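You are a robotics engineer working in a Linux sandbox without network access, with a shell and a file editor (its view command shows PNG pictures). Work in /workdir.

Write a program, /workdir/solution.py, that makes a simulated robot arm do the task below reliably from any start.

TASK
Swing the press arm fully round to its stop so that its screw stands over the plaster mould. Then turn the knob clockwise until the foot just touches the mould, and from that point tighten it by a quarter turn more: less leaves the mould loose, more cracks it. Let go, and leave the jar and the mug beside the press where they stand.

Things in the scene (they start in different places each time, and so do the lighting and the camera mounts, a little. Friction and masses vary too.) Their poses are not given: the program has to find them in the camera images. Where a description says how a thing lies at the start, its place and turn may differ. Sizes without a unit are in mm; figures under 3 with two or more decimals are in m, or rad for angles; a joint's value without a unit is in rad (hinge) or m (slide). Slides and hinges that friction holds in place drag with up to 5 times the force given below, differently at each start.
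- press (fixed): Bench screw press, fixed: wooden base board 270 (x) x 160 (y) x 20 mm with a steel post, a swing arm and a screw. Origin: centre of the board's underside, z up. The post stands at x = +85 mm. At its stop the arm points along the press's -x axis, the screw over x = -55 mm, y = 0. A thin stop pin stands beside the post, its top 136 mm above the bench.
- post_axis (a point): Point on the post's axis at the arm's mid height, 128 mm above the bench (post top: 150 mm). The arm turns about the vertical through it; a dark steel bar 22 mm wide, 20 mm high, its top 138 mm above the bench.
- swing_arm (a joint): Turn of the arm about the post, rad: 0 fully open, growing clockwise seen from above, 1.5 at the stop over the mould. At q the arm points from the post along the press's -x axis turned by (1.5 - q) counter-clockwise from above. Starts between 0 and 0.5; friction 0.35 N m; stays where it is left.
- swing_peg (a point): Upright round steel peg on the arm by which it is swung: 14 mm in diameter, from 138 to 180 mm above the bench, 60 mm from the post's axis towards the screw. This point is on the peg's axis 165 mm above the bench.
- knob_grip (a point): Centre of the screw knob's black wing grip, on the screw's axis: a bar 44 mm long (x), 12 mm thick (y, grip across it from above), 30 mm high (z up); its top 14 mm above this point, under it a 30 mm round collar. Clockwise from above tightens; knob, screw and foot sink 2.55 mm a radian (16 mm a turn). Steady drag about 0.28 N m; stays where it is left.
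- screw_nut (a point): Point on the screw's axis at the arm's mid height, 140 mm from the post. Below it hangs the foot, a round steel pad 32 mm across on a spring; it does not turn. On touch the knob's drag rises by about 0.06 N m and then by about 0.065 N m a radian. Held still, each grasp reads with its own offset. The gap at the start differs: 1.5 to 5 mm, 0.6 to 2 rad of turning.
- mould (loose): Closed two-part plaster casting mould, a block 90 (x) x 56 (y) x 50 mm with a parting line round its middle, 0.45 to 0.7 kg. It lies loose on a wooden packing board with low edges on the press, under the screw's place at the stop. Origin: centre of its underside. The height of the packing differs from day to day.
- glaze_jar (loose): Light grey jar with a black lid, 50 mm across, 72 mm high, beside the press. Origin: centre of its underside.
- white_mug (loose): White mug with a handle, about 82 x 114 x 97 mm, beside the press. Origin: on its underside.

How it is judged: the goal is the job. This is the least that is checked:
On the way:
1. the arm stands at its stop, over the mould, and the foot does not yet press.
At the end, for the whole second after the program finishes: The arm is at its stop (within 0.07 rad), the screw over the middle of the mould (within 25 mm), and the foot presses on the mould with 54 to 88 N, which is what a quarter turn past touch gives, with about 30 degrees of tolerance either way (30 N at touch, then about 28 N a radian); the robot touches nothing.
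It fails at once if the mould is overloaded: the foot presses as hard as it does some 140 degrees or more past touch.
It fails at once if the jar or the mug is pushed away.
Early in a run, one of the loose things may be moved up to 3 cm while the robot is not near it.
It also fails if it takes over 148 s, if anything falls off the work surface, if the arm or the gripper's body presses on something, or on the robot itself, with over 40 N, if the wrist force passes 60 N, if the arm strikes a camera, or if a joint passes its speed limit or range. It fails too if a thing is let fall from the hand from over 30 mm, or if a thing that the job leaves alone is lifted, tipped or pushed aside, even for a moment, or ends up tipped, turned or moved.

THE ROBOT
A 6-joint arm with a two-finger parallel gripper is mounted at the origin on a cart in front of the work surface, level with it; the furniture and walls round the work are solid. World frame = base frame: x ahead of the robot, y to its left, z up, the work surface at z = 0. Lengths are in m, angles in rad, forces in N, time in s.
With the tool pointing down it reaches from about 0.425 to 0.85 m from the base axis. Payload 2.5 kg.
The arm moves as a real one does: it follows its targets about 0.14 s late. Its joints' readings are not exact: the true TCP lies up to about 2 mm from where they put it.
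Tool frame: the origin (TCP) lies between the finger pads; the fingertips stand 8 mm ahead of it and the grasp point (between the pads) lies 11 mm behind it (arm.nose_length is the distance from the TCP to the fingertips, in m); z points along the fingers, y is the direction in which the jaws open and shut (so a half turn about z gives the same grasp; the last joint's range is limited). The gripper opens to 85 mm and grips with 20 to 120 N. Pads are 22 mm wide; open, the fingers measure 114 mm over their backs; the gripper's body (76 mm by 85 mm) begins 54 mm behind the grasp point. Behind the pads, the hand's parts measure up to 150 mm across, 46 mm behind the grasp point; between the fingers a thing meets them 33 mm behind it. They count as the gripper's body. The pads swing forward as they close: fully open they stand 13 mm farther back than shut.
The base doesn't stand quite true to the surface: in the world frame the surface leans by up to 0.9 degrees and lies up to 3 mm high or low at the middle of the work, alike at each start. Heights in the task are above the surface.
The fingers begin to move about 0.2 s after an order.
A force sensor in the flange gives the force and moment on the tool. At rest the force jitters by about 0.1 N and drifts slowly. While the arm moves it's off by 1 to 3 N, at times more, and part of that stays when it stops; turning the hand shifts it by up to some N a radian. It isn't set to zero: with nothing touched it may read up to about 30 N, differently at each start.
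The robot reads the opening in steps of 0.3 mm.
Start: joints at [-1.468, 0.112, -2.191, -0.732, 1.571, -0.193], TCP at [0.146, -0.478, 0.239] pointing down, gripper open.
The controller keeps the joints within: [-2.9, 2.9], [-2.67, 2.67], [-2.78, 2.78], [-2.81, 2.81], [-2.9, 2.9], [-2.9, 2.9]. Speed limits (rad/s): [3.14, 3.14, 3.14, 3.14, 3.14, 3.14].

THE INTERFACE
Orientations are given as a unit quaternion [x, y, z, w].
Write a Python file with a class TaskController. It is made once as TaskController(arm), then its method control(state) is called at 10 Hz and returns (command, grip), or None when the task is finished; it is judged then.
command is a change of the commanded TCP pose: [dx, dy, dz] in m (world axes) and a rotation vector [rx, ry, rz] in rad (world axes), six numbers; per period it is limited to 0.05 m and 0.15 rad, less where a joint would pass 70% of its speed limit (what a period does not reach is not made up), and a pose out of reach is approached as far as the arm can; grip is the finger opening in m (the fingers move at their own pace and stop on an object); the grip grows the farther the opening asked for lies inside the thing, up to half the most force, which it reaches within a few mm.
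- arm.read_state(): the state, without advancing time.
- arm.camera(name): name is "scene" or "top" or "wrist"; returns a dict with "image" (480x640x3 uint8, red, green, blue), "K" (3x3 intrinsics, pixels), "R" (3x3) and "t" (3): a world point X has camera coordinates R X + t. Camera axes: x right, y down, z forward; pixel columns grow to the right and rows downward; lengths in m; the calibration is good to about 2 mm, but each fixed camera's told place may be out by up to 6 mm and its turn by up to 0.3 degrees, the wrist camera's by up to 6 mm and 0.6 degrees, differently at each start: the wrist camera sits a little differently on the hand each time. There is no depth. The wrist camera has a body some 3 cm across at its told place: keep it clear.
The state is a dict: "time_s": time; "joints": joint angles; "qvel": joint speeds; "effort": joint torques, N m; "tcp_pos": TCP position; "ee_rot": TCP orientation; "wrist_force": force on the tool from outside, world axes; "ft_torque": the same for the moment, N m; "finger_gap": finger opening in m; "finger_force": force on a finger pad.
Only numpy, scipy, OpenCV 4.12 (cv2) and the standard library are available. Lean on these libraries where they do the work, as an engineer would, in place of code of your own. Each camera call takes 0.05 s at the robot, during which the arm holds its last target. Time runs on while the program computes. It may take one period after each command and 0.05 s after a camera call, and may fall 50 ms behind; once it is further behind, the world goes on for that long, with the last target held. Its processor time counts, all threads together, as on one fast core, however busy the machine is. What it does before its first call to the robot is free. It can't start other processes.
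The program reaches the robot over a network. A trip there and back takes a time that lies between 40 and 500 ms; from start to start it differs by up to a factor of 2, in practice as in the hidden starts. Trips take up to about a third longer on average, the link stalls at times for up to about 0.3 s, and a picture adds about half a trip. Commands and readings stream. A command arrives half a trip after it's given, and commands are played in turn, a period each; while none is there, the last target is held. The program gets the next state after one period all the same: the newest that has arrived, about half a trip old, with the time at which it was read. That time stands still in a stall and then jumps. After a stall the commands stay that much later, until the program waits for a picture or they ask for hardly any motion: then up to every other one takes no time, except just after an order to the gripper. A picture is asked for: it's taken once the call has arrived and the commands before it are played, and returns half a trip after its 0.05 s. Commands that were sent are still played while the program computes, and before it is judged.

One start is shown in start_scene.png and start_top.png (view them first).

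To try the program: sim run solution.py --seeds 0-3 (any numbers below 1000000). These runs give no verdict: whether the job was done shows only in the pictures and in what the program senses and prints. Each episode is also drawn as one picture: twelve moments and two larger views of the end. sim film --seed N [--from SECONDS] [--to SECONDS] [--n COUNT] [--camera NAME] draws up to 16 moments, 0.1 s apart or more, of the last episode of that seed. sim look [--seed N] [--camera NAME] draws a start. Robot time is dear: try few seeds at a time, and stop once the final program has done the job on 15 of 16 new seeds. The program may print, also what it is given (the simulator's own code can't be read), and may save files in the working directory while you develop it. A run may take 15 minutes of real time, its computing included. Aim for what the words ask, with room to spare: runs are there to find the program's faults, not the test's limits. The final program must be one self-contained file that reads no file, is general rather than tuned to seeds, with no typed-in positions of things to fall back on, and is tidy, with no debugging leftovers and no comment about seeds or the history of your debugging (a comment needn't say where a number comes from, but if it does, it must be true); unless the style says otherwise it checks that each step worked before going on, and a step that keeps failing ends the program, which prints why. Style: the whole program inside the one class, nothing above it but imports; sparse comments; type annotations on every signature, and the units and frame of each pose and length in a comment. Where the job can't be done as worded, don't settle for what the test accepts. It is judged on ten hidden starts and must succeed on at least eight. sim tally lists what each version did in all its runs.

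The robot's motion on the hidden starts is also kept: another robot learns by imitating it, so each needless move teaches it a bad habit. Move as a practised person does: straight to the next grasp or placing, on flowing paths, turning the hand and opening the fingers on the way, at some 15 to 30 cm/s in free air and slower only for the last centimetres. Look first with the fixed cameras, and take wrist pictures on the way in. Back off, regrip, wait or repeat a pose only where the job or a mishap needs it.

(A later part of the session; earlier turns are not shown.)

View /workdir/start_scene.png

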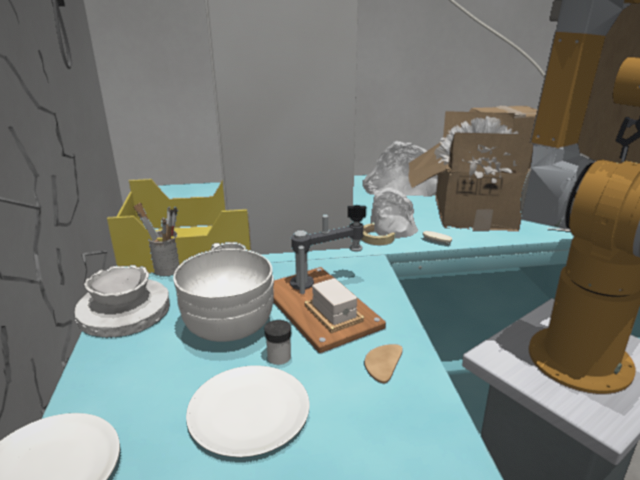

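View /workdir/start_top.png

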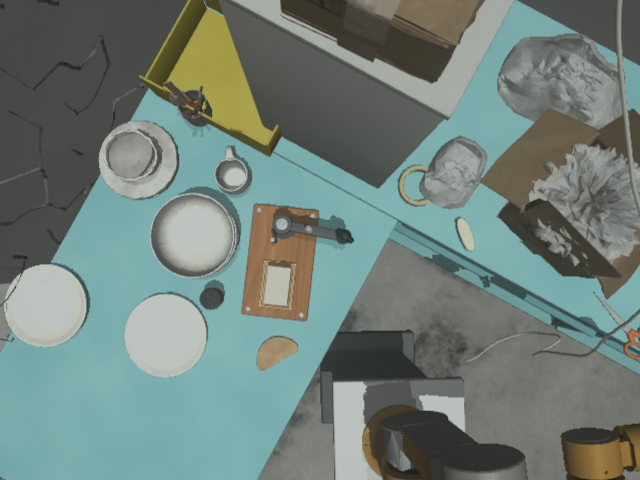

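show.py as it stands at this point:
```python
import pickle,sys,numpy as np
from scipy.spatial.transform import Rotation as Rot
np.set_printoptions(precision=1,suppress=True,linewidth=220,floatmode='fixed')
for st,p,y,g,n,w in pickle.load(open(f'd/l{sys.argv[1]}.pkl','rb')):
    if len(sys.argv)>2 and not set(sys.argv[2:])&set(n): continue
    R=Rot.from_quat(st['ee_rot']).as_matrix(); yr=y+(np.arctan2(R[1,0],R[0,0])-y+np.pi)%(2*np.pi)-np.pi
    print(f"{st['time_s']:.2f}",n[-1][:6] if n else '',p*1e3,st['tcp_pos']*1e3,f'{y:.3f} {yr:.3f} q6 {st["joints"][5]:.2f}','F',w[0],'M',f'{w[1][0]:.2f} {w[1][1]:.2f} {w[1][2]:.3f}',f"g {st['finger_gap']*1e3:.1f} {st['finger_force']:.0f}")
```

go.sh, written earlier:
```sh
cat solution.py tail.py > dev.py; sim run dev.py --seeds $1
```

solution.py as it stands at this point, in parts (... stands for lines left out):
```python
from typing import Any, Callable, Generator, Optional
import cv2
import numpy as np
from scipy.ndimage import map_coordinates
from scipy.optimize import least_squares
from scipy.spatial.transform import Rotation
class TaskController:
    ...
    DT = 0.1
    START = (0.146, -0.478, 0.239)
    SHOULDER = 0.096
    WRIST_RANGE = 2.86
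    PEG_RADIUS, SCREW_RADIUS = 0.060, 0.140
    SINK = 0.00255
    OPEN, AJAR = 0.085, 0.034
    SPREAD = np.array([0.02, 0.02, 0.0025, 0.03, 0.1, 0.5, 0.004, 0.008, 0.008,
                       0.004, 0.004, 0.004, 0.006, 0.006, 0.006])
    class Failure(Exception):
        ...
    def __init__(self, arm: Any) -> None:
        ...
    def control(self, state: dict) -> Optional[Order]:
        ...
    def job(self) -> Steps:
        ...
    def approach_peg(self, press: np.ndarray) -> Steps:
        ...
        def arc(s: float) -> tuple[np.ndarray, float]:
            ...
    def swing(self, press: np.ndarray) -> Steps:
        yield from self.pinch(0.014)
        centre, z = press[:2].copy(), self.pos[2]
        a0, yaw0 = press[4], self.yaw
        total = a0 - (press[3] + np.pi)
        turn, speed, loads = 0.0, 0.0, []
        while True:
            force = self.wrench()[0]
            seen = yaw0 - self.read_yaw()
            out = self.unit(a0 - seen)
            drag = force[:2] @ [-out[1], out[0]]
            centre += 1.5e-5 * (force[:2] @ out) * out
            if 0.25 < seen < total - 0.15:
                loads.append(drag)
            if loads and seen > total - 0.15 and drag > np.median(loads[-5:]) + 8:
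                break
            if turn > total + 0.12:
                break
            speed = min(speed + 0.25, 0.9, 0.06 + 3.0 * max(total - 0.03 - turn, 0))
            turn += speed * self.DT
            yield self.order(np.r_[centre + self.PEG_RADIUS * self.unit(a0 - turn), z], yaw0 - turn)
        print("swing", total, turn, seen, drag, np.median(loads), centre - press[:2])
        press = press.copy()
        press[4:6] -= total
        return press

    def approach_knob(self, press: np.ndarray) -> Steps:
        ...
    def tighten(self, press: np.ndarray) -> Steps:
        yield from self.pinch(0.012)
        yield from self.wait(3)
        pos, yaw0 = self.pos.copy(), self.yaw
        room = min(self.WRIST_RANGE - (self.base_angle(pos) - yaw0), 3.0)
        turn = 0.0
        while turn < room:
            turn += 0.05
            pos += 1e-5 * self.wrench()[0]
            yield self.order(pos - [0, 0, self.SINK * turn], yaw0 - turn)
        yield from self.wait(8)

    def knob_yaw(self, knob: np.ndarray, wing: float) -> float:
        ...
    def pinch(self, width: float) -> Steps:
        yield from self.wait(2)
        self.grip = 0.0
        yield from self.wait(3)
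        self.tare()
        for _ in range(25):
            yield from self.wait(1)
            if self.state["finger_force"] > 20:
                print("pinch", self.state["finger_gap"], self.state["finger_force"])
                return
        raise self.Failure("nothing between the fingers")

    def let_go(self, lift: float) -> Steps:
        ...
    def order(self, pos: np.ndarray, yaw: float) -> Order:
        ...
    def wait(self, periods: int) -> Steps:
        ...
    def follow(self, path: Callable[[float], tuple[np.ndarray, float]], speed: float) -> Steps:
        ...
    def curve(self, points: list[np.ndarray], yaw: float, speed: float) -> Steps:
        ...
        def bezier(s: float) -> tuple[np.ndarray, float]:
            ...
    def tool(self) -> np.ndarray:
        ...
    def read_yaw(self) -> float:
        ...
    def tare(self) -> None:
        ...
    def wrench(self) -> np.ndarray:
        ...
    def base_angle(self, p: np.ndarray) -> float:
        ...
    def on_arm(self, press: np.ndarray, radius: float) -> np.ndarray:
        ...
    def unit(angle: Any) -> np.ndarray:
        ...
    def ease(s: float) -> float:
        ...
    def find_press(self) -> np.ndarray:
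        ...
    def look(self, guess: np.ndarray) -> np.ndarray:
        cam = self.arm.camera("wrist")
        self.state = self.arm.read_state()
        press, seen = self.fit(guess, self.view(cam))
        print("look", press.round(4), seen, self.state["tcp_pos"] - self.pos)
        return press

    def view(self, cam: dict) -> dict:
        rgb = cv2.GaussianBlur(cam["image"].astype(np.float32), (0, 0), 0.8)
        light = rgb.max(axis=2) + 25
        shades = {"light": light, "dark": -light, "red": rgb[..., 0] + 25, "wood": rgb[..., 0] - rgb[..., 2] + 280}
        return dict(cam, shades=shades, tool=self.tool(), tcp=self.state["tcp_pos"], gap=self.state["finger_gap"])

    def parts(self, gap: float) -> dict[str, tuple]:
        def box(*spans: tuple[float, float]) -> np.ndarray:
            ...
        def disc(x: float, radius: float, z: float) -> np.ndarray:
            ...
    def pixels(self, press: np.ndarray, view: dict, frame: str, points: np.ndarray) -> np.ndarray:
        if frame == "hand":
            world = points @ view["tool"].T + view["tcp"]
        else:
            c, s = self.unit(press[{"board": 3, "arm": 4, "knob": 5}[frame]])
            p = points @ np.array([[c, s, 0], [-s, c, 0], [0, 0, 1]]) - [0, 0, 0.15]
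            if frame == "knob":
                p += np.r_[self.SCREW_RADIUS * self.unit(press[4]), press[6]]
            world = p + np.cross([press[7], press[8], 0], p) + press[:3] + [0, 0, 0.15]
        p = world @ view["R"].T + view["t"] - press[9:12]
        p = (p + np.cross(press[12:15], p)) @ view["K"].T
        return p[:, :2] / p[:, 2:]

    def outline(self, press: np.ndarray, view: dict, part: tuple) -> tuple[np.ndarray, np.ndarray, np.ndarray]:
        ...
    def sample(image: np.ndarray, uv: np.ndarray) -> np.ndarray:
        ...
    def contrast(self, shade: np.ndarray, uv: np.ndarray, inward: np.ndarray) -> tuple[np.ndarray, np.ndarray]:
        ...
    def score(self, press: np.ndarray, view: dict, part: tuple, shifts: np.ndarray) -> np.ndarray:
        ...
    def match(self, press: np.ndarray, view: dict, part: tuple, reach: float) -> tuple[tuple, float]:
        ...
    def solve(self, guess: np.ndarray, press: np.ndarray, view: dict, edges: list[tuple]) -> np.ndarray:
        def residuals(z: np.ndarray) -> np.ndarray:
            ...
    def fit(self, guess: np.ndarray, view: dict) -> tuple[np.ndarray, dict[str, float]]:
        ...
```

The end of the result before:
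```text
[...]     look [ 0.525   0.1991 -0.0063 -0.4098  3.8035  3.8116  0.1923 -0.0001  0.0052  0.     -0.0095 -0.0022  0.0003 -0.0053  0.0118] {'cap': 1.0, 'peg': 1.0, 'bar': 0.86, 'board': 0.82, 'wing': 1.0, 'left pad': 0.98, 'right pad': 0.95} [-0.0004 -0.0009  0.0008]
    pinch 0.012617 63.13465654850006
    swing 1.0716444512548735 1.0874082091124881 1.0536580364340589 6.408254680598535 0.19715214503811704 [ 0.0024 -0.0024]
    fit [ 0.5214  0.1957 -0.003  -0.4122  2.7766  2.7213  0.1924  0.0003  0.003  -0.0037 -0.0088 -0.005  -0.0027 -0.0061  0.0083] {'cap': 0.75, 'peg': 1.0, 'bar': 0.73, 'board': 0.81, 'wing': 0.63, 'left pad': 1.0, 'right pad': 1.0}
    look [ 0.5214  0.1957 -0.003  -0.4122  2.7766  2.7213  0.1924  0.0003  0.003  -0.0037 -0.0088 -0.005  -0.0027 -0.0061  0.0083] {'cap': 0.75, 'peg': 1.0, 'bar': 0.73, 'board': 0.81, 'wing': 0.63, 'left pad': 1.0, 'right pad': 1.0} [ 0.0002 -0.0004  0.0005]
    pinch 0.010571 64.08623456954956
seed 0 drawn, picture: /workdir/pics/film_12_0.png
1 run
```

```bash
cd /workdir; python3 show.py 86411 | tail -n +38; python3 - <<'E'
import pickle,numpy as np
from scipy.spatial.transform import Rotation as R
pics,f=pickle.load(open('d/c86411.pkl','rb'))
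for n,c,st in pics[1:]:
    Rt=R.from_quat(st['ee_rot']).as_matrix()
    print(st['time_s'],st['qvel'].round(3),Rt.T@(-c['R'].T@c['t']-st['tcp_pos']), (c['R']@Rt).round(4).tolist())
for n,c,st in pickle.load(open('d/w86411.pkl','rb'))[1][1:3]:
    Rt=R.from_quat(st['ee_rot']).as_matrix()
    print(st['time_s'],st['qvel'].round(3),Rt.T@(-c['R'].T@c['t']-st['tcp_pos']), (c['R']@Rt).round(4).tolist())
E
```

```text
5.12 follow [477.6 162.7 225.6] [477.3 163.4 270.3] 2.289 2.289 q6 -2.15 F [  3.7  -7.9 -12.6] M -0.21 -0.25 0.097 g 84.9 0
5.17 follow [477.6 162.5 210.8] [477.3 163.4 270.3] 2.289 2.289 q6 -2.15 F [  3.8  -8.2 -12.4] M -0.21 -0.25 0.079 g 84.9 0
5.27 follow [477.7 162.4 196.0] [477.6 163.4 269.3] 2.289 2.289 q6 -2.15 F [  4.5  -8.3 -11.8] M -0.21 -0.25 0.087 g 84.9 0
5.42 follow [477.7 162.3 181.3] [477.5 163.4 261.2] 2.289 2.289 q6 -2.15 F [  4.0  -7.7 -11.9] M -0.20 -0.25 0.080 g 69.2 0
5.53 follow [477.7 162.3 169.4] [477.4 163.4 252.3] 2.289 2.290 q6 -2.15 F [  4.2  -8.0 -11.2] M -0.20 -0.26 0.083 g 54.9 0
5.59 follow [477.7 162.3 160.5] [477.2 163.3 244.9] 2.289 2.290 q6 -2.15 F [  3.2  -7.4 -12.1] M -0.20 -0.24 0.080 g 44.7 0
5.71 follow [477.7 162.3 154.6] [477.7 163.4 231.3] 2.289 2.290 q6 -2.15 F [  4.9  -8.4 -11.1] M -0.20 -0.26 0.081 g 34.1 0
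5.82 follow [477.7 162.3 151.7] [476.7 162.9 215.4] 2.289 2.290 q6 -2.15 F [  4.5  -7.8 -13.3] M -0.20 -0.25 0.092 g 34.1 0
5.93 wait [477.7 162.3 151.7] [478.1 163.1 205.0] 2.289 2.290 q6 -2.15 F [  5.2  -7.3 -10.6] M -0.21 -0.27 0.082 g 34.1 0
6.00 wait [477.7 162.3 151.7] [478.0 163.1 195.8] 2.289 2.290 q6 -2.15 F [  5.1  -6.8 -11.4] M -0.18 -0.25 0.080 g 34.1 0
6.10 wait [477.7 162.3 151.7] [477.4 162.8 181.2] 2.289 2.290 q6 -2.15 F [  4.4  -6.9 -12.1] M -0.19 -0.25 0.075 g 34.1 0
6.22 wait [477.7 162.3 151.7] [477.2 162.8 167.6] 2.289 2.290 q6 -2.15 F [  4.1  -8.6 -12.1] M -0.20 -0.25 0.084 g 34.1 0
6.30 wait [477.7 162.3 151.7] [477.2 162.7 160.5] 2.289 2.290 q6 -2.15 F [  3.6  -7.9 -12.4] M -0.19 -0.25 0.083 g 34.1 0
6.42 wait [477.7 162.3 151.7] [477.2 162.6 154.1] 2.289 2.290 q6 -2.15 F [ 0.0 -0.0  0.0] M 0.00 -0.00 -0.000 g 34.1 0
6.47 wait [477.7 162.3 151.7] [477.3 162.5 152.6] 2.289 2.290 q6 -2.15 F [0.1 0.4 0.7] M 0.00 -0.01 0.001 g 34.1 0
6.57 wait [477.7 162.3 151.7] [477.5 162.3 152.2] 2.289 2.289 q6 -2.15 F [ 0.1 -0.4  0.3] M 0.02 -0.00 -0.004 g 34.1 0
6.72 wait [477.7 162.3 151.7] [477.7 162.2 152.3] 2.289 2.289 q6 -2.15 F [ 0.6 -0.0  0.7] M 0.01 -0.01 -0.007 g 34.1 0
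6.83 wait [477.7 162.3 151.7] [477.6 162.1 152.3] 2.289 2.289 q6 -2.15 F [0.5 0.2 0.6] M 0.02 -0.01 -0.015 g 26.9 0
6.91 wait [477.7 162.3 151.7] [476.5 160.2 151.9] 2.289 2.288 q6 -2.15 F [-33.2 -12.9  29.8] M -2.52 6.15 -0.292 g 14.7 16
7.03 swing [476.4 163.2 151.7] [476.6 159.0 152.0] 2.264 2.287 q6 -2.15 F [-30.0 -14.4  30.2] M -2.60 5.62 -0.164 g 12.6 63
7.12 swing [474.3 165.3 151.7] [476.6 159.0 152.0] 2.214 2.287 q6 -2.15 F [-30.5 -13.6  31.1] M -2.49 5.70 -0.147 g 12.6 63
7.21 swing [471.5 168.9 151.7] [476.6 159.0 152.0] 2.139 2.287 q6 -2.15 F [-30.6 -13.3  31.1] M -2.48 5.70 -0.153 g 12.6 63
7.32 swing [468.7 173.4 151.7] [476.6 159.0 152.0] 2.049 2.287 q6 -2.15 F [-30.2 -13.3  30.8] M -2.49 5.67 -0.151 g 12.6 63
7.42 swing [466.4 178.1 151.7] [476.6 159.0 152.0] 1.959 2.287 q6 -2.15 F [-30.2 -13.2  30.5] M -2.50 5.67 -0.156 g 12.6 63
7.53 swing [464.5 183.0 151.7] [476.6 159.0 152.0] 1.869 2.287 q6 -2.15 F [-30.1 -13.2  30.8] M -2.49 5.67 -0.143 g 12.6 63
7.58 swing [463.0 188.0 151.7] [476.6 159.0 152.0] 1.779 2.285 q6 -2.15 F [-28.8 -12.9  30.0] M -2.45 5.44 -0.109 g 12.6 63
7.72 swing [462.3 193.3 151.7] [476.5 159.3 152.1] 1.689 2.247 q6 -2.11 F [ -7.5 -11.4  12.5] M -2.05 1.68 0.426 g 12.6 61
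7.83 swing [462.1 198.6 151.7] [474.5 162.5 152.2] 1.599 2.186 q6 -2.04 F [-3.9 -7.6  9.4] M -1.44 1.04 0.409 g 12.6 60
7.92 swing [462.5 204.0 151.7] [472.3 166.5 152.2] 1.509 2.116 q6 -1.97 F [ 0.9 -3.9  5.9] M -1.03 0.13 0.383 g 12.6 60
8.03 swing [463.4 209.0 151.7] [469.9 171.9 152.3] 1.424 2.023 q6 -1.86 F [ 9.4 -1.9 -1.9] M -0.49 -1.29 0.375 g 12.6 59
8.12 swing [464.5 212.6 151.7] [468.2 177.0 152.4] 1.365 1.934 q6 -1.76 F [17.6  1.0 -8.2] M -0.02 -2.79 0.426 g 12.6 59
8.23 swing [465.7 215.1 151.7] [466.9 182.5 152.6] 1.324 1.837 q6 -1.65 F [ 37.6   5.7 -24.8] M 0.90 -6.36 0.582 g 12.6 58
8.32 swing [467.0 216.8 151.7] [466.3 186.8 152.7] 1.295 1.755 q6 -1.56 F [ 45.5   5.0 -34.1] M 1.05 -7.73 0.742 g 12.6 58
8.36 swing [468.1 218.0 151.7] [466.2 188.4 152.7] 1.274 1.725 q6 -1.53 F [ 45.8   4.9 -35.4] M 1.01 -7.79 0.782 g 12.6 58
8.46 swing [469.0 218.8 151.7] [466.2 192.8 152.7] 1.260 1.634 q6 -1.43 F [ 45.2   3.1 -33.5] M 0.50 -7.61 0.804 g 12.6 59
8.62 swing [469.8 219.3 151.7] [466.8 200.4 152.7] 1.250 1.486 q6 -1.27 F [ 39.3  -1.8 -27.5] M -0.19 -6.34 0.867 g 12.6 60
8.72 swing [470.5 219.6 151.7] [467.6 204.7 152.7] 1.243 1.413 q6 -1.18 F [ 35.4  -2.2 -21.9] M -0.48 -5.42 0.855 g 12.6 60
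8.82 swing [471.0 219.8 151.7] [468.4 207.9 152.7] 1.237 1.358 q6 -1.12 F [ 28.5  -3.4 -17.4] M -0.75 -4.25 0.785 g 12.6 61
8.92 swing [471.5 220.0 151.7] [469.0 210.3 152.7] 1.231 1.322 q6 -1.08 F [ 22.2  -4.4 -11.0] M -0.87 -3.11 0.705 g 12.6 61
8.99 swing [471.9 220.3 151.7] [469.5 211.9 152.7] 1.225 1.299 q6 -1.06 F [17.5 -4.9 -6.7] M -0.92 -2.20 0.621 g 12.6 62
9.10 swing [472.2 220.5 151.7] [470.2 213.7 152.7] 1.219 1.276 q6 -1.03 F [10.7 -4.7 -1.9] M -0.97 -0.96 0.493 g 12.6 62
9.18 swing [472.5 220.8 151.7] [470.6 214.7 152.7] 1.213 1.263 q6 -1.02 F [ 6.4 -4.9  2.1] M -0.98 -0.14 0.396 g 12.6 63
9.27 swing [472.7 221.1 151.7] [470.9 215.6 152.7] 1.207 1.254 q6 -1.01 F [ 3.3 -4.8  5.2] M -1.00 0.52 0.316 g 12.6 63
9.41 swing [472.8 221.5 151.7] [471.3 216.6 152.7] 1.201 1.243 q6 -1.00 F [-2.5 -4.6  9.2] M -0.99 1.47 0.198 g 12.6 63
9.53 wait [472.8 221.5 151.7] [471.6 217.3 152.7] 1.201 1.235 q6 -0.99 F [-5.3 -4.8 11.1] M -1.00 2.07 0.137 g 12.6 64
9.62 wait [472.8 221.5 151.7] [471.8 217.8 152.7] 1.201 1.230 q6 -0.98 F [-7.1 -4.6 13.0] M -0.99 2.38 0.099 g 12.6 64
9.72 wait [472.8 221.5 151.7] [472.0 218.2 152.7] 1.201 1.223 q6 -0.97 F [-9.1 -4.6 13.8] M -0.98 2.68 0.067 g 12.6 64
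9.82 wait [472.8 221.5 151.7] [472.2 218.7 152.7] 1.201 1.217 q6 -0.97 F [-9.5 -4.6 14.7] M -0.97 2.82 0.049 g 12.6 64
9.92 wait [472.8 221.5 151.7] [472.4 219.0 152.7] 1.201 1.212 q6 -0.96 F [-10.3  -4.3  15.4] M -0.96 2.93 0.038 g 12.6 64
10.03 follow [472.8 221.5 155.6] [472.6 219.4 152.7] 1.203 1.206 q6 -0.95 F [-10.5  -4.2  14.7] M -0.95 2.96 0.027 g 12.6 64
10.12 follow [472.8 221.5 163.4] [472.6 219.6 152.7] 1.216 1.202 q6 -0.95 F [-10.2  -3.9  15.2] M -0.94 2.94 0.010 g 12.6 64
10.22 follow [472.7 221.5 175.2] [472.7 220.0 152.0] 1.261 1.201 q6 -0.95 F [ 1.4  1.8 -0.1] M 0.07 -0.08 -0.013 g 19.8 0
10.32 follow [472.2 221.7 190.0] [472.7 220.2 152.0] 1.363 1.201 q6 -0.95 F [1.4 1.3 0.7] M 0.05 -0.05 -0.016 g 33.4 0
10.41 follow [471.1 222.2 203.3] [472.7 220.5 151.9] 1.500 1.201 q6 -0.95 F [1.2 1.4 0.4] M 0.07 -0.04 -0.021 g 34.1 0
10.50 follow [469.5 222.9 213.4] [472.6 220.8 151.9] 1.638 1.201 q6 -0.95 F [1.6 1.5 0.5] M 0.07 -0.06 -0.020 g 34.1 0
10.62 follow [467.4 223.8 221.9] [471.8 220.7 151.9] 1.775 1.201 q6 -0.95 F [ 1.6  1.2 -0.2] M 0.06 -0.06 -0.024 g 34.1 0
10.73 follow [464.7 225.0 229.2] [471.8 220.9 157.8] 1.912 1.209 q6 -0.96 F [ 1.7  1.2 -0.6] M 0.07 -0.05 -0.026 g 34.1 0
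10.83 follow [461.2 226.6 235.7] [472.1 221.0 167.8] 2.049 1.239 q6 -0.99 F [ 1.2  1.3 -0.6] M 0.08 -0.07 -0.035 g 34.1 0
10.91 follow [456.8 228.5 241.6] [471.9 221.1 177.1] 2.187 1.288 q6 -1.03 F [ 2.5  1.0 -0.7] M 0.06 -0.06 -0.030 g 34.1 0
10.97 follow [451.1 231.0 246.8] [471.9 221.4 186.7] 2.324 1.352 q6 -1.10 F [1.5 0.8 0.2] M 0.06 -0.06 -0.022 g 34.1 0
11.12 follow [443.3 234.4 251.7] [470.5 222.2 206.3] 2.461 1.540 q6 -1.28 F [0.6 0.8 0.4] M 0.05 -0.05 -0.021 g 34.1 0
11.20 follow [431.9 239.4 256.0] [469.1 222.7 213.8] 2.599 1.641 q6 -1.38 F [ 0.2  1.9 -0.5] M 0.05 -0.03 -0.021 g 34.1 0
11.30 follow [418.1 245.5 258.7] [466.8 223.6 222.3] 2.693 1.778 q6 -1.52 F [0.4 0.2 0.6] M 0.04 -0.03 -0.013 g 34.1 0
11.41 follow [407.4 250.2 259.7] [463.6 224.9 230.1] 2.729 1.926 q6 -1.66 F [ 1.3 -0.5 -1.0] M 0.03 -0.03 -0.009 g 34.1 0
11.52 follow [400.2 253.3 260.0] [459.6 226.6 237.0] 2.739 2.075 q6 -1.80 F [ 0.7 -0.1 -0.6] M 0.02 -0.03 -0.015 g 34.1 0
11.62 follow [396.6 254.9 260.0] [455.0 228.7 243.0] 2.740 2.212 q6 -1.94 F [ 0.1 -0.6 -0.1] M 0.01 -0.02 -0.006 g 34.1 0
11.73 follow [396.2 254.3 257.7] [448.3 232.2 250.0] 2.739 2.372 q6 -2.08 F [ 0.5 -0.7  0.6] M -0.02 -0.01 0.006 g 34.1 0
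12.81 follow [395.5 253.2 253.0] [396.4 254.6 260.2] 2.736 2.740 q6 -2.37 F [ 1.3 -0.3  0.5] M -0.02 -0.03 0.013 g 34.1 0
12.93 follow [394.5 251.6 245.8] [396.4 254.6 260.3] 2.733 2.740 q6 -2.37 F [ 0.9 -0.9  0.4] M -0.02 -0.03 0.006 g 34.1 0
13.03 follow [393.4 249.9 236.3] [396.4 254.7 260.3] 2.730 2.740 q6 -2.37 F [ 1.0 -1.2  0.3] M -0.02 -0.02 0.014 g 34.1 0
13.12 follow [392.3 248.3 224.2] [396.4 254.7 260.4] 2.727 2.740 q6 -2.37 F [ 1.1 -1.0  0.4] M -0.02 -0.03 0.007 g 34.1 0
13.18 follow [391.5 247.1 212.0] [396.4 254.7 260.3] 2.724 2.740 q6 -2.37 F [ 1.0 -0.8  0.4] M -0.02 -0.03 0.008 g 34.1 0
13.23 follow [391.0 246.2 199.8] [396.2 254.6 260.2] 2.723 2.740 q6 -2.37 F [ 1.3 -0.8  0.7] M -0.03 -0.04 0.014 g 34.1 0
13.36 follow [390.7 245.9 190.1] [395.5 254.4 258.1] 2.722 2.739 q6 -2.37 F [ 0.8 -0.8  1.1] M -0.02 -0.02 0.003 g 34.1 0
13.53 follow [390.6 245.7 182.7] [394.1 252.2 248.4] 2.721 2.735 q6 -2.37 F [ 0.4 -0.6  0.5] M -0.03 -0.00 0.005 g 34.1 0
13.60 follow [390.6 245.7 177.8] [393.8 251.2 243.0] 2.721 2.733 q6 -2.37 F [ 0.7 -0.9  0.7] M -0.03 -0.04 0.011 g 34.1 0
13.71 follow [390.6 245.6 175.4] [392.8 249.4 232.0] 2.721 2.729 q6 -2.37 F [ 0.4 -1.1  0.8] M -0.03 -0.03 0.009 g 34.1 0
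13.81 wait [390.6 245.6 175.4] [391.8 247.9 220.0] 2.721 2.726 q6 -2.37 F [-0.2 -1.3  1.0] M -0.03 -0.02 0.001 g 34.1 0
13.91 wait [390.6 245.6 175.4] [391.2 246.9 207.9] 2.721 2.724 q6 -2.37 F [ 0.3 -1.4  1.0] M -0.03 -0.01 0.005 g 34.1 0
14.01 wait [390.6 245.6 175.4] [390.5 246.1 196.6] 2.721 2.723 q6 -2.37 F [ 0.5 -0.9  0.8] M -0.02 -0.03 0.006 g 34.1 0
14.13 wait [390.6 245.6 175.4] [390.3 245.7 185.8] 2.721 2.722 q6 -2.37 F [ 0.6 -0.7  0.2] M -0.03 -0.01 0.006 g 34.1 0
14.23 wait [390.6 245.6 175.4] [390.2 245.6 179.9] 2.721 2.722 q6 -2.37 F [ 0.3 -0.9  0.5] M -0.02 -0.01 0.004 g 34.1 0
14.32 wait [390.6 245.6 175.4] [390.3 245.5 176.9] 2.721 2.722 q6 -2.37 F [ 0.0 -0.0 -0.0] M -0.00 -0.00 0.000 g 34.1 0
14.40 wait [390.6 245.6 175.4] [390.3 245.5 176.0] 2.721 2.722 q6 -2.37 F [ 0.0 -0.5  0.0] M -0.00 -0.00 -0.006 g 34.1 0
14.53 wait [390.6 245.6 175.4] [390.6 245.6 176.2] 2.721 2.721 q6 -2.37 F [-0.4 -0.4  0.7] M 0.01 -0.00 -0.001 g 34.1 0
14.62 wait [390.6 245.6 175.4] [390.6 245.5 176.1] 2.721 2.721 q6 -2.37 F [-0.2 -0.6  0.2] M -0.00 -0.00 -0.008 g 34.1 0
14.72 wait [390.6 245.6 175.4] [390.5 245.5 176.1] 2.721 2.721 q6 -2.37 F [-0.3 -0.4  0.3] M 0.00 0.00 -0.007 g 23.2 0
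14.82 wait [390.6 245.6 175.4] [390.7 246.0 176.3] 2.721 2.722 q6 -2.37 F [ 1.0  1.6 -0.7] M 0.32 -0.05 0.281 g 10.6 64
14.88 wait [390.6 245.6 175.4] [390.7 246.0 176.2] 2.721 2.722 q6 -2.37 F [ 1.1  1.9 -0.2] M 0.43 -0.12 0.290 g 10.6 64
15.03 wait [390.6 245.6 175.4] [390.7 246.0 176.2] 2.721 2.722 q6 -2.37 F [1.3 2.0 0.4] M 0.47 -0.27 0.278 g 10.6 64
15.13 tighte [390.6 245.7 175.3] [390.7 246.0 176.2] 2.671 2.722 q6 -2.37 F [1.6 2.6 0.7] M 0.58 -0.31 0.281 g 10.6 64
15.19 tighte [390.6 245.7 175.1] [390.7 246.0 176.2] 2.621 2.722 q6 -2.37 F [1.2 2.8 1.6] M 0.59 -0.22 0.276 g 10.6 64
15.27 tighte [390.7 245.7 175.0] [390.7 246.0 176.2] 2.571 2.722 q6 -2.37 F [1.2 2.6 2.0] M 0.65 -0.23 0.281 g 10.6 64
15.43 tighte [390.7 245.8 174.9] [390.7 246.0 176.2] 2.521 2.722 q6 -2.37 F [1.0 3.3 2.4] M 0.79 -0.19 0.287 g 10.6 65
15.52 tighte [390.7 245.8 174.8] [390.7 245.9 176.2] 2.471 2.722 q6 -2.37 F [0.5 3.5 2.4] M 0.87 -0.16 0.286 g 10.6 65
15.57 tighte [390.7 245.8 174.7] [390.7 245.9 176.2] 2.421 2.722 q6 -2.37 F [0.6 3.9 2.8] M 0.92 -0.16 0.296 g 10.6 65
15.70 tighte [390.7 245.9 174.6] [390.7 246.0 176.2] 2.371 2.699 q6 -2.35 F [2.0 5.6 1.8] M 1.20 -0.40 0.318 g 10.6 65
15.81 tighte [390.7 245.9 174.5] [390.7 246.1 176.0] 2.321 2.652 q6 -2.30 F [2.1 5.7 1.3] M 1.26 -0.47 0.316 g 10.6 65
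15.92 tighte [390.7 246.0 174.4] [390.8 246.1 175.9] 2.271 2.600 q6 -2.25 F [2.5 6.4 0.6] M 1.26 -0.48 0.309 g 10.6 64
16.02 tighte [390.8 246.1 174.3] [390.8 246.0 175.8] 2.221 2.550 q6 -2.20 F [2.3 6.0 0.8] M 1.24 -0.51 0.314 g 10.6 64
16.12 tighte [390.8 246.1 174.1] [390.8 246.0 175.7] 2.171 2.500 q6 -2.15 F [3.0 6.3 0.4] M 1.24 -0.56 0.314 g 10.6 64
16.18 tighte [390.8 246.2 174.0] [390.9 246.0 175.6] 2.121 2.467 q6 -2.11 F [3.1 5.8 0.2] M 1.23 -0.64 0.317 g 10.6 64
16.32 tighte [390.9 246.3 173.9] [390.9 245.9 175.4] 2.071 2.396 q6 -2.04 F [ 3.5  6.1 -0.2] M 1.20 -0.70 0.312 g 10.6 64
16.40 tighte [390.9 246.3 173.8] [391.0 245.9 175.3] 2.021 2.358 q6 -2.01 F [ 3.3  5.8 -0.7] M 1.19 -0.77 0.309 g 10.6 64
16.52 tighte [390.9 246.4 173.6] [391.1 245.8 175.1] 1.971 2.295 q6 -1.94 F [ 4.5  6.6 -0.8] M 1.15 -0.88 0.318 g 10.6 64
16.60 tighte [391.0 246.4 173.5] [391.2 245.7 175.0] 1.921 2.258 q6 -1.91 F [ 4.7  6.1 -1.0] M 1.15 -0.95 0.317 g 10.6 64
16.68 tighte [391.0 246.5 173.3] [391.2 245.7 174.9] 1.871 2.220 q6 -1.87 F [ 5.2  6.4 -1.2] M 1.13 -1.02 0.319 g 10.6 64
16.82 tighte [391.1 246.6 173.2] [391.4 245.5 174.7] 1.821 2.145 q6 -1.79 F [ 6.7  6.2 -1.7] M 1.08 -1.21 0.327 g 10.6 64
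16.91 tighte [391.2 246.6 173.0] [391.5 245.4 174.6] 1.771 2.103 q6 -1.75 F [ 7.4  5.6 -2.4] M 1.05 -1.32 0.333 g 10.6 64
17.02 tighte [391.3 246.7 172.9] [391.6 245.3 174.5] 1.721 2.049 q6 -1.70 F [ 7.6  5.9 -2.5] M 1.02 -1.45 0.323 g 10.6 64
17.10 tighte [391.3 246.7 172.7] [391.8 245.2 174.4] 1.671 2.007 q6 -1.66 F [ 8.8  6.1 -2.7] M 0.99 -1.58 0.327 g 10.6 64
17.23 tighte [391.4 246.8 172.6] [391.9 245.1 174.2] 1.621 1.944 q6 -1.59 F [ 9.4  5.2 -3.8] M 0.95 -1.76 0.326 g 10.6 64
17.31 tighte [391.5 246.8 172.4] [392.1 245.0 174.1] 1.571 1.903 q6 -1.55 F [ 9.4  5.4 -4.1] M 0.93 -1.90 0.334 g 10.6 64
17.41 tighte [391.6 246.9 172.2] [392.2 244.9 174.0] 1.521 1.852 q6 -1.50 F [11.1  5.1 -4.7] M 0.87 -2.07 0.346 g 10.6 64
17.52 tighte [391.8 247.0 172.1] [392.4 244.8 173.8] 1.471 1.794 q6 -1.44 F [11.8  5.6 -5.2] M 0.84 -2.27 0.350 g 10.6 64
17.62 tighte [391.9 247.0 171.9] [392.6 244.6 173.7] 1.421 1.744 q6 -1.39 F [12.9  5.4 -5.5] M 0.80 -2.44 0.351 g 10.6 64
17.70 tighte [392.0 247.1 171.7] [392.7 244.5 173.6] 1.371 1.706 q6 -1.35 F [13.2  5.1 -5.1] M 0.78 -2.58 0.358 g 10.6 64
17.78 tighte [392.2 247.1 171.5] [392.9 244.4 173.5] 1.321 1.665 q6 -1.31 F [14.3  4.8 -5.0] M 0.74 -2.72 0.365 g 10.6 64
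17.88 tighte [392.3 247.2 171.3] [393.1 244.3 173.3] 1.271 1.619 q6 -1.27 F [15.5  4.7 -5.9] M 0.70 -2.89 0.364 g 10.6 64
18.02 tighte [392.5 247.2 171.1] [393.4 244.3 173.2] 1.221 1.543 q6 -1.19 F [16.7  4.2 -5.9] M 0.67 -3.10 0.378 g 10.6 64
18.12 tighte [392.7 247.2 170.9] [393.7 244.2 173.0] 1.171 1.493 q6 -1.14 F [17.2  4.3 -6.6] M 0.64 -3.23 0.381 g 10.6 64
18.20 tighte [392.8 247.3 170.7] [393.9 244.2 172.9] 1.121 1.456 q6 -1.10 F [17.4  3.4 -7.3] M 0.61 -3.31 0.383 g 10.6 64
18.32 tighte [393.0 247.3 170.6] [394.2 244.1 172.8] 1.071 1.393 q6 -1.04 F [19.0  3.5 -6.7] M 0.57 -3.49 0.407 g 10.6 64
18.38 tighte [393.2 247.3 170.4] [394.3 244.1 172.7] 1.021 1.368 q6 -1.02 F [19.2  4.0 -6.6] M 0.56 -3.54 0.400 g 10.6 64
18.48 tighte [393.4 247.4 170.2] [394.6 244.1 172.6] 0.971 1.314 q6 -0.96 F [19.9  3.1 -7.7] M 0.53 -3.68 0.415 g 10.6 64
18.54 tighte [393.6 247.4 170.0] [394.8 244.0 172.6] 0.921 1.285 q6 -0.93 F [19.9  3.4 -6.7] M 0.49 -3.68 0.422 g 10.6 64
18.73 tighte [393.8 247.4 169.8] [395.3 243.9 172.4] 0.871 1.195 q6 -0.85 F [19.3  2.5 -5.7] M 0.31 -3.51 0.496 g 10.6 64
18.80 tighte [394.0 247.5 169.6] [395.5 243.9 172.3] 0.821 1.162 q6 -0.81 F [19.7  2.5 -5.5] M 0.27 -3.53 0.504 g 10.6 64
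18.92 tighte [394.2 247.5 169.4] [395.8 243.8 172.2] 0.771 1.105 q6 -0.76 F [20.1  1.5 -4.8] M 0.14 -3.49 0.501 g 10.6 64
19.02 tighte [394.4 247.5 169.2] [396.2 243.7 172.1] 0.721 1.051 q6 -0.70 F [19.4  0.4 -4.2] M 0.03 -3.40 0.497 g 10.6 64
19.12 tighte [394.6 247.5 169.1] [396.4 243.6 171.9] 0.671 1.001 q6 -0.65 F [18.8 -0.3 -2.7] M -0.09 -3.29 0.498 g 10.6 64
19.21 tighte [394.8 247.5 168.9] [396.7 243.5 171.8] 0.621 0.960 q6 -0.61 F [18.4 -0.4 -2.1] M -0.21 -3.19 0.488 g 10.6 64
19.31 tighte [394.9 247.5 168.8] [396.9 243.4 171.7] 0.571 0.910 q6 -0.56 F [17.5 -1.5 -1.5] M -0.37 -3.05 0.493 g 10.6 65
19.38 tighte [395.1 247.4 168.7] [397.1 243.3 171.6] 0.521 0.876 q6 -0.53 F [17.4 -2.0 -1.5] M -0.45 -3.01 0.491 g 10.6 65
19.45 tighte [395.3 247.4 168.5] [397.3 243.2 171.5] 0.471 0.839 q6 -0.49 F [17.3 -2.0  0.1] M -0.55 -2.95 0.491 g 10.6 65
19.63 tighte [395.5 247.4 168.4] [397.8 243.0 171.3] 0.421 0.747 q6 -0.40 F [16.9 -2.9  1.5] M -0.77 -2.73 0.495 g 10.6 65
19.71 tighte [395.6 247.3 168.3] [398.0 242.9 171.2] 0.371 0.709 q6 -0.36 F [16.4 -4.2  2.2] M -0.89 -2.66 0.486 g 10.6 65
19.78 tighte [395.8 247.3 168.2] [398.2 242.7 171.1] 0.321 0.672 q6 -0.32 F [16.7 -4.5  2.5] M -1.00 -2.58 0.492 g 10.6 65
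19.88 tighte [395.9 247.2 168.1] [398.4 242.6 170.9] 0.271 0.626 q6 -0.28 F [15.3 -5.6  2.7] M -1.12 -2.48 0.494 g 10.6 65
20.01 tighte [396.1 247.2 168.0] [398.7 242.4 170.8] 0.221 0.559 q6 -0.21 F [15.3 -6.0  3.7] M -1.30 -2.35 0.492 g 10.6 65
20.11 tighte [396.2 247.1 167.9] [398.9 242.2 170.6] 0.171 0.509 q6 -0.16 F [15.5 -7.6  4.8] M -1.44 -2.22 0.499 g 10.6 65
20.23 tighte [396.4 247.0 167.9] [399.1 242.0 170.5] 0.121 0.451 q6 -0.10 F [13.9 -7.9  5.4] M -1.63 -2.07 0.498 g 10.6 65
20.32 tighte [396.5 246.9 167.8] [399.3 241.7 170.4] 0.071 0.400 q6 -0.05 F [14.3 -8.5  6.2] M -1.77 -1.97 0.497 g 10.6 66
20.37 tighte [396.7 246.9 167.7] [399.3 241.7 170.3] 0.021 0.380 q6 -0.03 F [13.4 -9.6  7.0] M -1.84 -1.91 0.501 g 10.6 66
20.47 tighte [396.8 246.8 167.7] [399.5 241.5 170.2] -0.029 0.330 q6 0.02 F [ 13.1 -10.0   7.2] M -1.98 -1.80 0.485 g 10.6 66
20.63 tighte [396.9 246.6 167.6] [399.7 241.1 170.0] -0.079 0.246 q6 0.10 F [ 12.3 -11.4   8.0] M -2.23 -1.55 0.491 g 10.6 66
20.73 tighte [397.0 246.5 167.6] [399.8 240.9 169.8] -0.129 0.200 q6 0.15 F [ 11.2 -11.5   8.7] M -2.36 -1.41 0.494 g 10.6 66
20.78 tighte [397.1 246.4 167.6] [399.9 240.7 169.8] -0.179 0.171 q6 0.17 F [ 10.5 -12.4   9.6] M -2.44 -1.31 0.500 g 10.6 66
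20.92 tighte [397.2 246.3 167.5] [400.0 240.4 169.6] -0.229 0.104 q6 0.24 F [  9.6 -13.2   9.8] M -2.66 -1.11 0.497 g 10.6 66
21.02 tighte [397.3 246.1 167.5] [400.1 240.2 169.5] -0.279 0.054 q6 0.29 F [  9.5 -13.5  11.1] M -2.76 -1.01 0.498 g 10.6 66
21.12 tighte [397.4 246.0 167.5] [400.2 239.9 169.3] -0.329 0.001 q6 0.34 F [  9.0 -14.4  11.8] M -2.91 -0.82 0.498 g 10.6 66
21.19 wait [397.4 246.0 167.5] [400.2 239.8 169.3] -0.329 -0.031 q6 0.37 F [  8.8 -15.1  12.6] M -3.00 -0.71 0.503 g 10.6 66
21.29 wait [397.4 246.0 167.5] [400.3 239.5 169.1] -0.329 -0.079 q6 0.42 F [  7.8 -15.0  12.4] M -3.12 -0.53 0.505 g 10.6 67
21.43 wait [397.4 246.0 167.5] [400.3 239.2 169.0] -0.329 -0.150 q6 0.49 F [  6.4 -16.5  13.4] M -3.32 -0.27 0.505 g 10.6 67
21.50 wait [397.4 246.0 167.5] [400.3 239.0 168.9] -0.329 -0.183 q6 0.53 F [  5.8 -17.1  13.5] M -3.42 -0.14 0.504 g 10.6 67
21.62 wait [397.4 246.0 167.5] [400.3 238.7 168.7] -0.329 -0.245 q6 0.59 F [  4.7 -18.2  14.5] M -3.60 0.15 0.511 g 10.6 67
21.73 wait [397.4 246.0 167.5] [400.3 238.5 168.6] -0.329 -0.295 q6 0.64 F [  3.6 -18.9  15.5] M -3.73 0.39 0.515 g 10.6 67
21.82 wait [397.4 246.0 167.5] [400.3 238.4 168.5] -0.329 -0.320 q6 0.66 F [  3.3 -18.9  15.5] M -3.79 0.50 0.514 g 10.6 67
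21.90 wait [397.4 246.0 167.5] [400.3 238.4 168.5] -0.329 -0.328 q6 0.67 F [  3.4 -18.7  15.2] M -3.70 0.41 0.510 g 10.6 67
21.98 wait [397.4 246.0 167.5] [400.3 238.4 168.5] -0.329 -0.330 q6 0.67 F [  3.3 -18.9  15.3] M -3.71 0.43 0.517 g 10.6 67
22.09 wait [397.4 246.0 167.5] [400.3 238.4 168.5] -0.329 -0.331 q6 0.67 F [  3.3 -18.8  15.2] M -3.72 0.44 0.515 g 10.6 67
22.15 wait [397.4 246.0 167.5] [400.3 238.4 168.5] -0.329 -0.331 q6 0.67 F [  2.9 -18.7  14.9] M -3.73 0.43 0.517 g 10.6 67
22.15 wait [397.4 246.0 167.5] [400.3 238.4 168.5] -0.329 -0.331 q6 0.67 F [  2.9 -18.7  14.9] M -3.73 0.43 0.517 g 10.6 67
22.43 wait [397.4 246.0 167.5] [400.3 238.4 168.5] -0.329 -0.332 q6 0.67 F [  3.5 -18.7  15.3] M -3.73 0.44 0.501 g 10.6 67
22.51 follow [397.4 246.0 169.9] [400.3 238.4 168.5] -0.329 -0.332 q6 0.67 F [  3.3 -18.6  15.2] M -3.72 0.42 0.496 g 10.6 67
22.61 follow [397.4 246.0 174.7] [400.3 238.4 168.5] -0.329 -0.332 q6 0.67 F [  3.0 -18.7  15.0] M -3.72 0.43 0.489 g 10.6 67
22.67 follow [397.4 246.0 181.9] [400.3 238.4 168.5] -0.329 -0.332 q6 0.67 F [  2.9 -19.1  15.1] M -3.72 0.43 0.485 g 10.6 67
22.82 follow [397.4 246.0 191.5] [397.4 243.0 167.1] -0.329 -0.332 q6 0.68 F [ 3.8  3.1 -0.6] M 0.18 -0.05 -0.033 g 23.9 0
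22.92 follow [397.4 246.0 203.5] [397.7 243.4 167.3] -0.329 -0.332 q6 0.68 F [5.5 0.0 1.1] M -0.00 -0.21 -0.041 g 33.8 0
23.02 follow [397.4 246.0 213.1] [397.1 244.1 167.0] -0.329 -0.331 q6 0.68 F [ 5.0 -0.1  0.5] M -0.02 -0.18 -0.038 g 34.1 0
23.12 follow [397.4 246.0 220.3] [396.9 244.7 167.1] -0.329 -0.330 q6 0.68 F [ 4.9 -0.3  0.5] M -0.00 -0.17 -0.043 g 34.1 0
23.22 follow [397.4 246.0 225.1] [396.5 244.9 168.0] -0.329 -0.330 q6 0.68 F [ 4.9  0.3 -0.4] M 0.01 -0.16 -0.038 g 34.1 0
23.32 follow [397.4 246.0 227.5] [396.7 245.2 172.9] -0.329 -0.330 q6 0.68 F [ 5.0  0.4 -0.6] M 0.01 -0.18 -0.032 g 34.1 0
23.43  [397.4 246.0 227.5] [396.9 245.4 179.9] -0.329 -0.330 q6 0.68 F [ 5.2  0.4 -0.2] M 0.02 -0.17 -0.035 g 34.1 0
4.35 [ 0.017  0.014 -0.006 -0.032 -0.001 -0.035] [ 0.07607814  0.01416152 -0.14007564] [[-0.0355, 0.9994, 0.0003], [-0.9453, -0.0334, -0.3244], [-0.3242, -0.0118, 0.9459]]
12.4 [ 0.001  0.001 -0.004  0.001 -0.001 -0.   ] [ 0.07692151  0.01549954 -0.13715621] [[-0.0097, 1.0, -0.0023], [-0.945, -0.0099, -0.3268], [-0.3268, -0.001, 0.9451]]
5.5667 [ 0.004  0.001  0.001 -0.002 -0.002 -0.009] [ 0.08163661  0.0142201  -0.13661604] [[-0.011, 0.9999, -0.0012], [-0.9456, -0.0108, -0.3251], [-0.3251, -0.0024, 0.9457]]
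6.7833 [-0. -0. -0.  0. -0.  0.] [ 0.08350429  0.01469347 -0.13649858] [[0.0003, 1.0, -0.0009], [-0.9456, 0.0, -0.3253], [-0.3253, 0.001, 0.9456]]
```

```bash
cd /workdir; cat > off.py <<'E'
import pickle,numpy as np,cv2,sys
from scipy.spatial.transform import Rotation as R
from solution import TaskController as T
np.set_printoptions(precision=4,suppress=True,linewidth=220)
_,c,st=pickle.load(open('d/w86411.pkl','rb'))[1][2]
Rt=R.from_quat(st['ee_rot']).as_matrix(); MR=c['R']@Rt; Mt=c['R']@st['tcp_pos']+c['t']
print(MR,Mt,R.from_matrix(MR).as_rotvec())
for k in range(3):
    d=pickle.load(open(f'd/p{k}.pkl','rb'));c=d['wrist'];st=d['st'];Rt=R.from_quat(st['ee_rot']).as_matrix();print(R.from_matrix(c['R']@Rt).as_rotvec(),c['R']@st['tcp_pos']+c['t'])
t=T(None)
pics,f=pickle.load(open('d/c86411.pkl','rb'))
for (n,c,st),(g,r) in zip(pics[1:],f):
    t.state=st; v=t.view(c); v['tool']=c['R'].T@MR; v['tcp']=c['R'].T@(Mt-c['t'])
    g=g.copy(); g[7:]=0
    print(t.fit(g,v))
E
python3 off.py
```

```text
[[ 0.0003  1.     -0.0009]
 [-0.9456  0.     -0.3253]
 [-0.3253  0.001   0.9456]] [-0.0148  0.0346  0.1562] [ 0.2608  0.2593 -1.5549]
[ 0.2607  0.2592 -1.5549] [-0.0149  0.0346  0.1563]
[ 0.2607  0.2591 -1.5549] [-0.0148  0.0346  0.1563]
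[ 0.2607  0.2591 -1.5549] [-0.0149  0.0346  0.1563]
(array([ 0.5274,  0.1911, -0.003 , -0.4256,  3.7868,  3.7925,  0.1926,  0.002 ,  0.0021, -0.0028, -0.0022, -0.0032,  0.0012, -0.0036, -0.0046]), {'cap': 1.0, 'peg': 1.0, 'bar': 0.89, 'board': 0.82, 'wing': 1.0, 'left pad': 1.0, 'right pad': 0.97})
(array([ 0.5269,  0.1918, -0.0024, -0.4234,  2.764 ,  2.7229,  0.1925,  0.0008,  0.002 , -0.0026, -0.0023, -0.0033, -0.0022, -0.0029, -0.0025]), {'cap': 0.75, 'peg': 1.0, 'bar': 0.73, 'board': 0.81, 'wing': 0.67, 'left pad': 1.0, 'right pad': 1.0})
```

```bash
cd /workdir; python3 - <<'E'
s=open('solution.py').read()
s=s.replace("""    SPREAD =""","""    MOUNT_R = Rotation.from_rotvec((0.2607, 0.2591, -1.5549)).as_matrix()
    MOUNT_T = np.array([-0.01485, 0.0346, 0.1563])

    SPREAD =""",1)
s=s.replace("""        if frame == "hand":
            world = points @ view["tool"].T + view["tcp"]
""","""        if frame == "hand":
            p = points @ self.MOUNT_R.T + self.MOUNT_T
""")
s=s.replace("""            world = p + np.cross([press[7], press[8], 0], p) + press[:3] + [0, 0, 0.15]
        p = world @ view["R"].T + view["t"] - press[9:12]
""","""            p += np.cross([press[7], press[8], 0], p) + press[:3] + [0, 0, 0.15]
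            p = p @ view["R"].T + view["t"]
        p -= press[9:12]
""")
s=s.replace(""" tool=self.tool(), tcp=self.state["tcp_pos"],""","")
s=s.replace("""        print("look", press.round(4), seen, self.state["tcp_pos"] - self.pos)\n""","")
s=s.replace("""        yield from self.wait(2)
        self.grip = 0.0
        yield from self.wait(3)
        self.tare()
        for _ in range(25):
            yield from self.wait(1)
""","""        self.grip = 0.0
        for _ in range(25):
            yield from self.wait(1)
            if self.state["finger_gap"] > width + 0.012:
                self.tare()
""")
s=s.replace("""            if loads and seen > total - 0.15 and drag > np.median(loads[-5:]) + 8:
                break
            if turn > total + 0.12:""","""            if loads and seen > total - 0.1 and drag > np.median(loads[-5:]) + 12:
                break
            if turn > total + 0.2:""")
s=s.replace("0.06 + 3.0 * max(total - 0.03 - turn, 0))","0.08 + 3.0 * max(total - 0.02 - turn, 0))")
s=s.replace("        yield from self.wait(3)\n        pos, yaw0","        pos, yaw0")
open('solution.py','w').write(s)
E
sh go.sh 1-4
```

```text
seed 1: stopped at 9.02 s: the force at the wrist passed 60 N (9.02 s, 0.38 s of it while the program computed)
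  peaks (forces smoothed over 0.04 s; joint_speed as a share of its limit): {'wrist_N': 60.36, 'joint_speed': 0.32}
  printed:
    tag 37728
    fit [ 0.5847  0.2136 -0.0036 -0.1055  4.3685  3.9029  0.1925  0.0056 -0.0007  0.0033 -0.0011 -0.0037  0.0011 -0.0019 -0.0014] {'cap': 1.0, 'peg': 0.83, 'bar': 0.98, 'board': 0.82, 'wing': 0.97, 'left pad': 0.97, 'right pad': 0.97}
    pinch 0.012276 61.161593198776245
seed 2: stopped at 12.37 s: the force at the wrist passed 60 N (12.37 s, 0.37 s of it while the program computed)
  peaks (forces smoothed over 0.04 s; joint_speed as a share of its limit): {'wrist_N': 60.91, 'joint_speed': 0.32}
  printed:
    tag 80666
    fit [ 0.5747  0.2617 -0.0031 -0.1638  4.2611  3.8647  0.1926  0.0069  0.     -0.0009 -0.0026 -0.0058  0.0012  0.0033  0.0038] {'cap': 1.0, 'peg': 0.96, 'bar': 0.98, 'board': 0.81, 'wing': 0.93, 'left pad': 1.0, 'right pad': 0.97}
    pinch 0.012276 61.81019604206085
    swing 1.2833213702909925 1.4382239901656373 1.3802194495413715 26.60269045203471 11.648463290238222 [-0.0044 -0.0013]
seed 3: stopped at 11.65 s: the force at the wrist passed 60 N (11.65 s, 0.38 s of it while the program computed)
  peaks (forces smoothed over 0.04 s; joint_speed as a share of its limit): {'wrist_N': 60.08, 'joint_speed': 0.34}
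  printed:
    tag 8894
    fit [ 0.5391  0.1758 -0.0023  0.0434  4.4644  5.1096  0.192   0.0021 -0.0136 -0.0008  0.0018 -0.0015 -0.0045 -0.0013 -0.0014] {'cap': 0.11, 'peg': 0.29, 'bar': 0.92, 'board': 0.14, 'wing': 0.19, 'left pad': 0.98, 'right pad': 0.94}
    pinch 0.012276 63.70014667510986
seed 4: stopped at 11.39 s: the force at the wrist passed 60 N (11.39 s, 0.38 s of it while the program computed)
  peaks (forces smoothed over 0.04 s; joint_speed as a share of its limit): {'wrist_N': 60.4, 'joint_speed': 0.34}
  printed:
    tag 55246
    fit [ 0.589   0.1992 -0.0026  0.1106  4.5323  5.2322  0.192   0.0042 -0.0126 -0.0003  0.0043 -0.0082 -0.0024  0.0015 -0.0032] {'cap': 0.08, 'peg': 0.38, 'bar': 0.89, 'board': 0.15, 'wing': 0.22, 'left pad': 0.96, 'right pad': 0.92}
    pinch 0.012276 62.996227741241455
seed 1 drawn, picture: /workdir/pics/film_16_1.png
seed 2 drawn, picture: /workdir/pics/film_16_2.png
seed 3 drawn, picture: /workdir/pics/film_16_3.png
seed 4 drawn, picture: /workdir/pics/film_16_4.png
4 run
```

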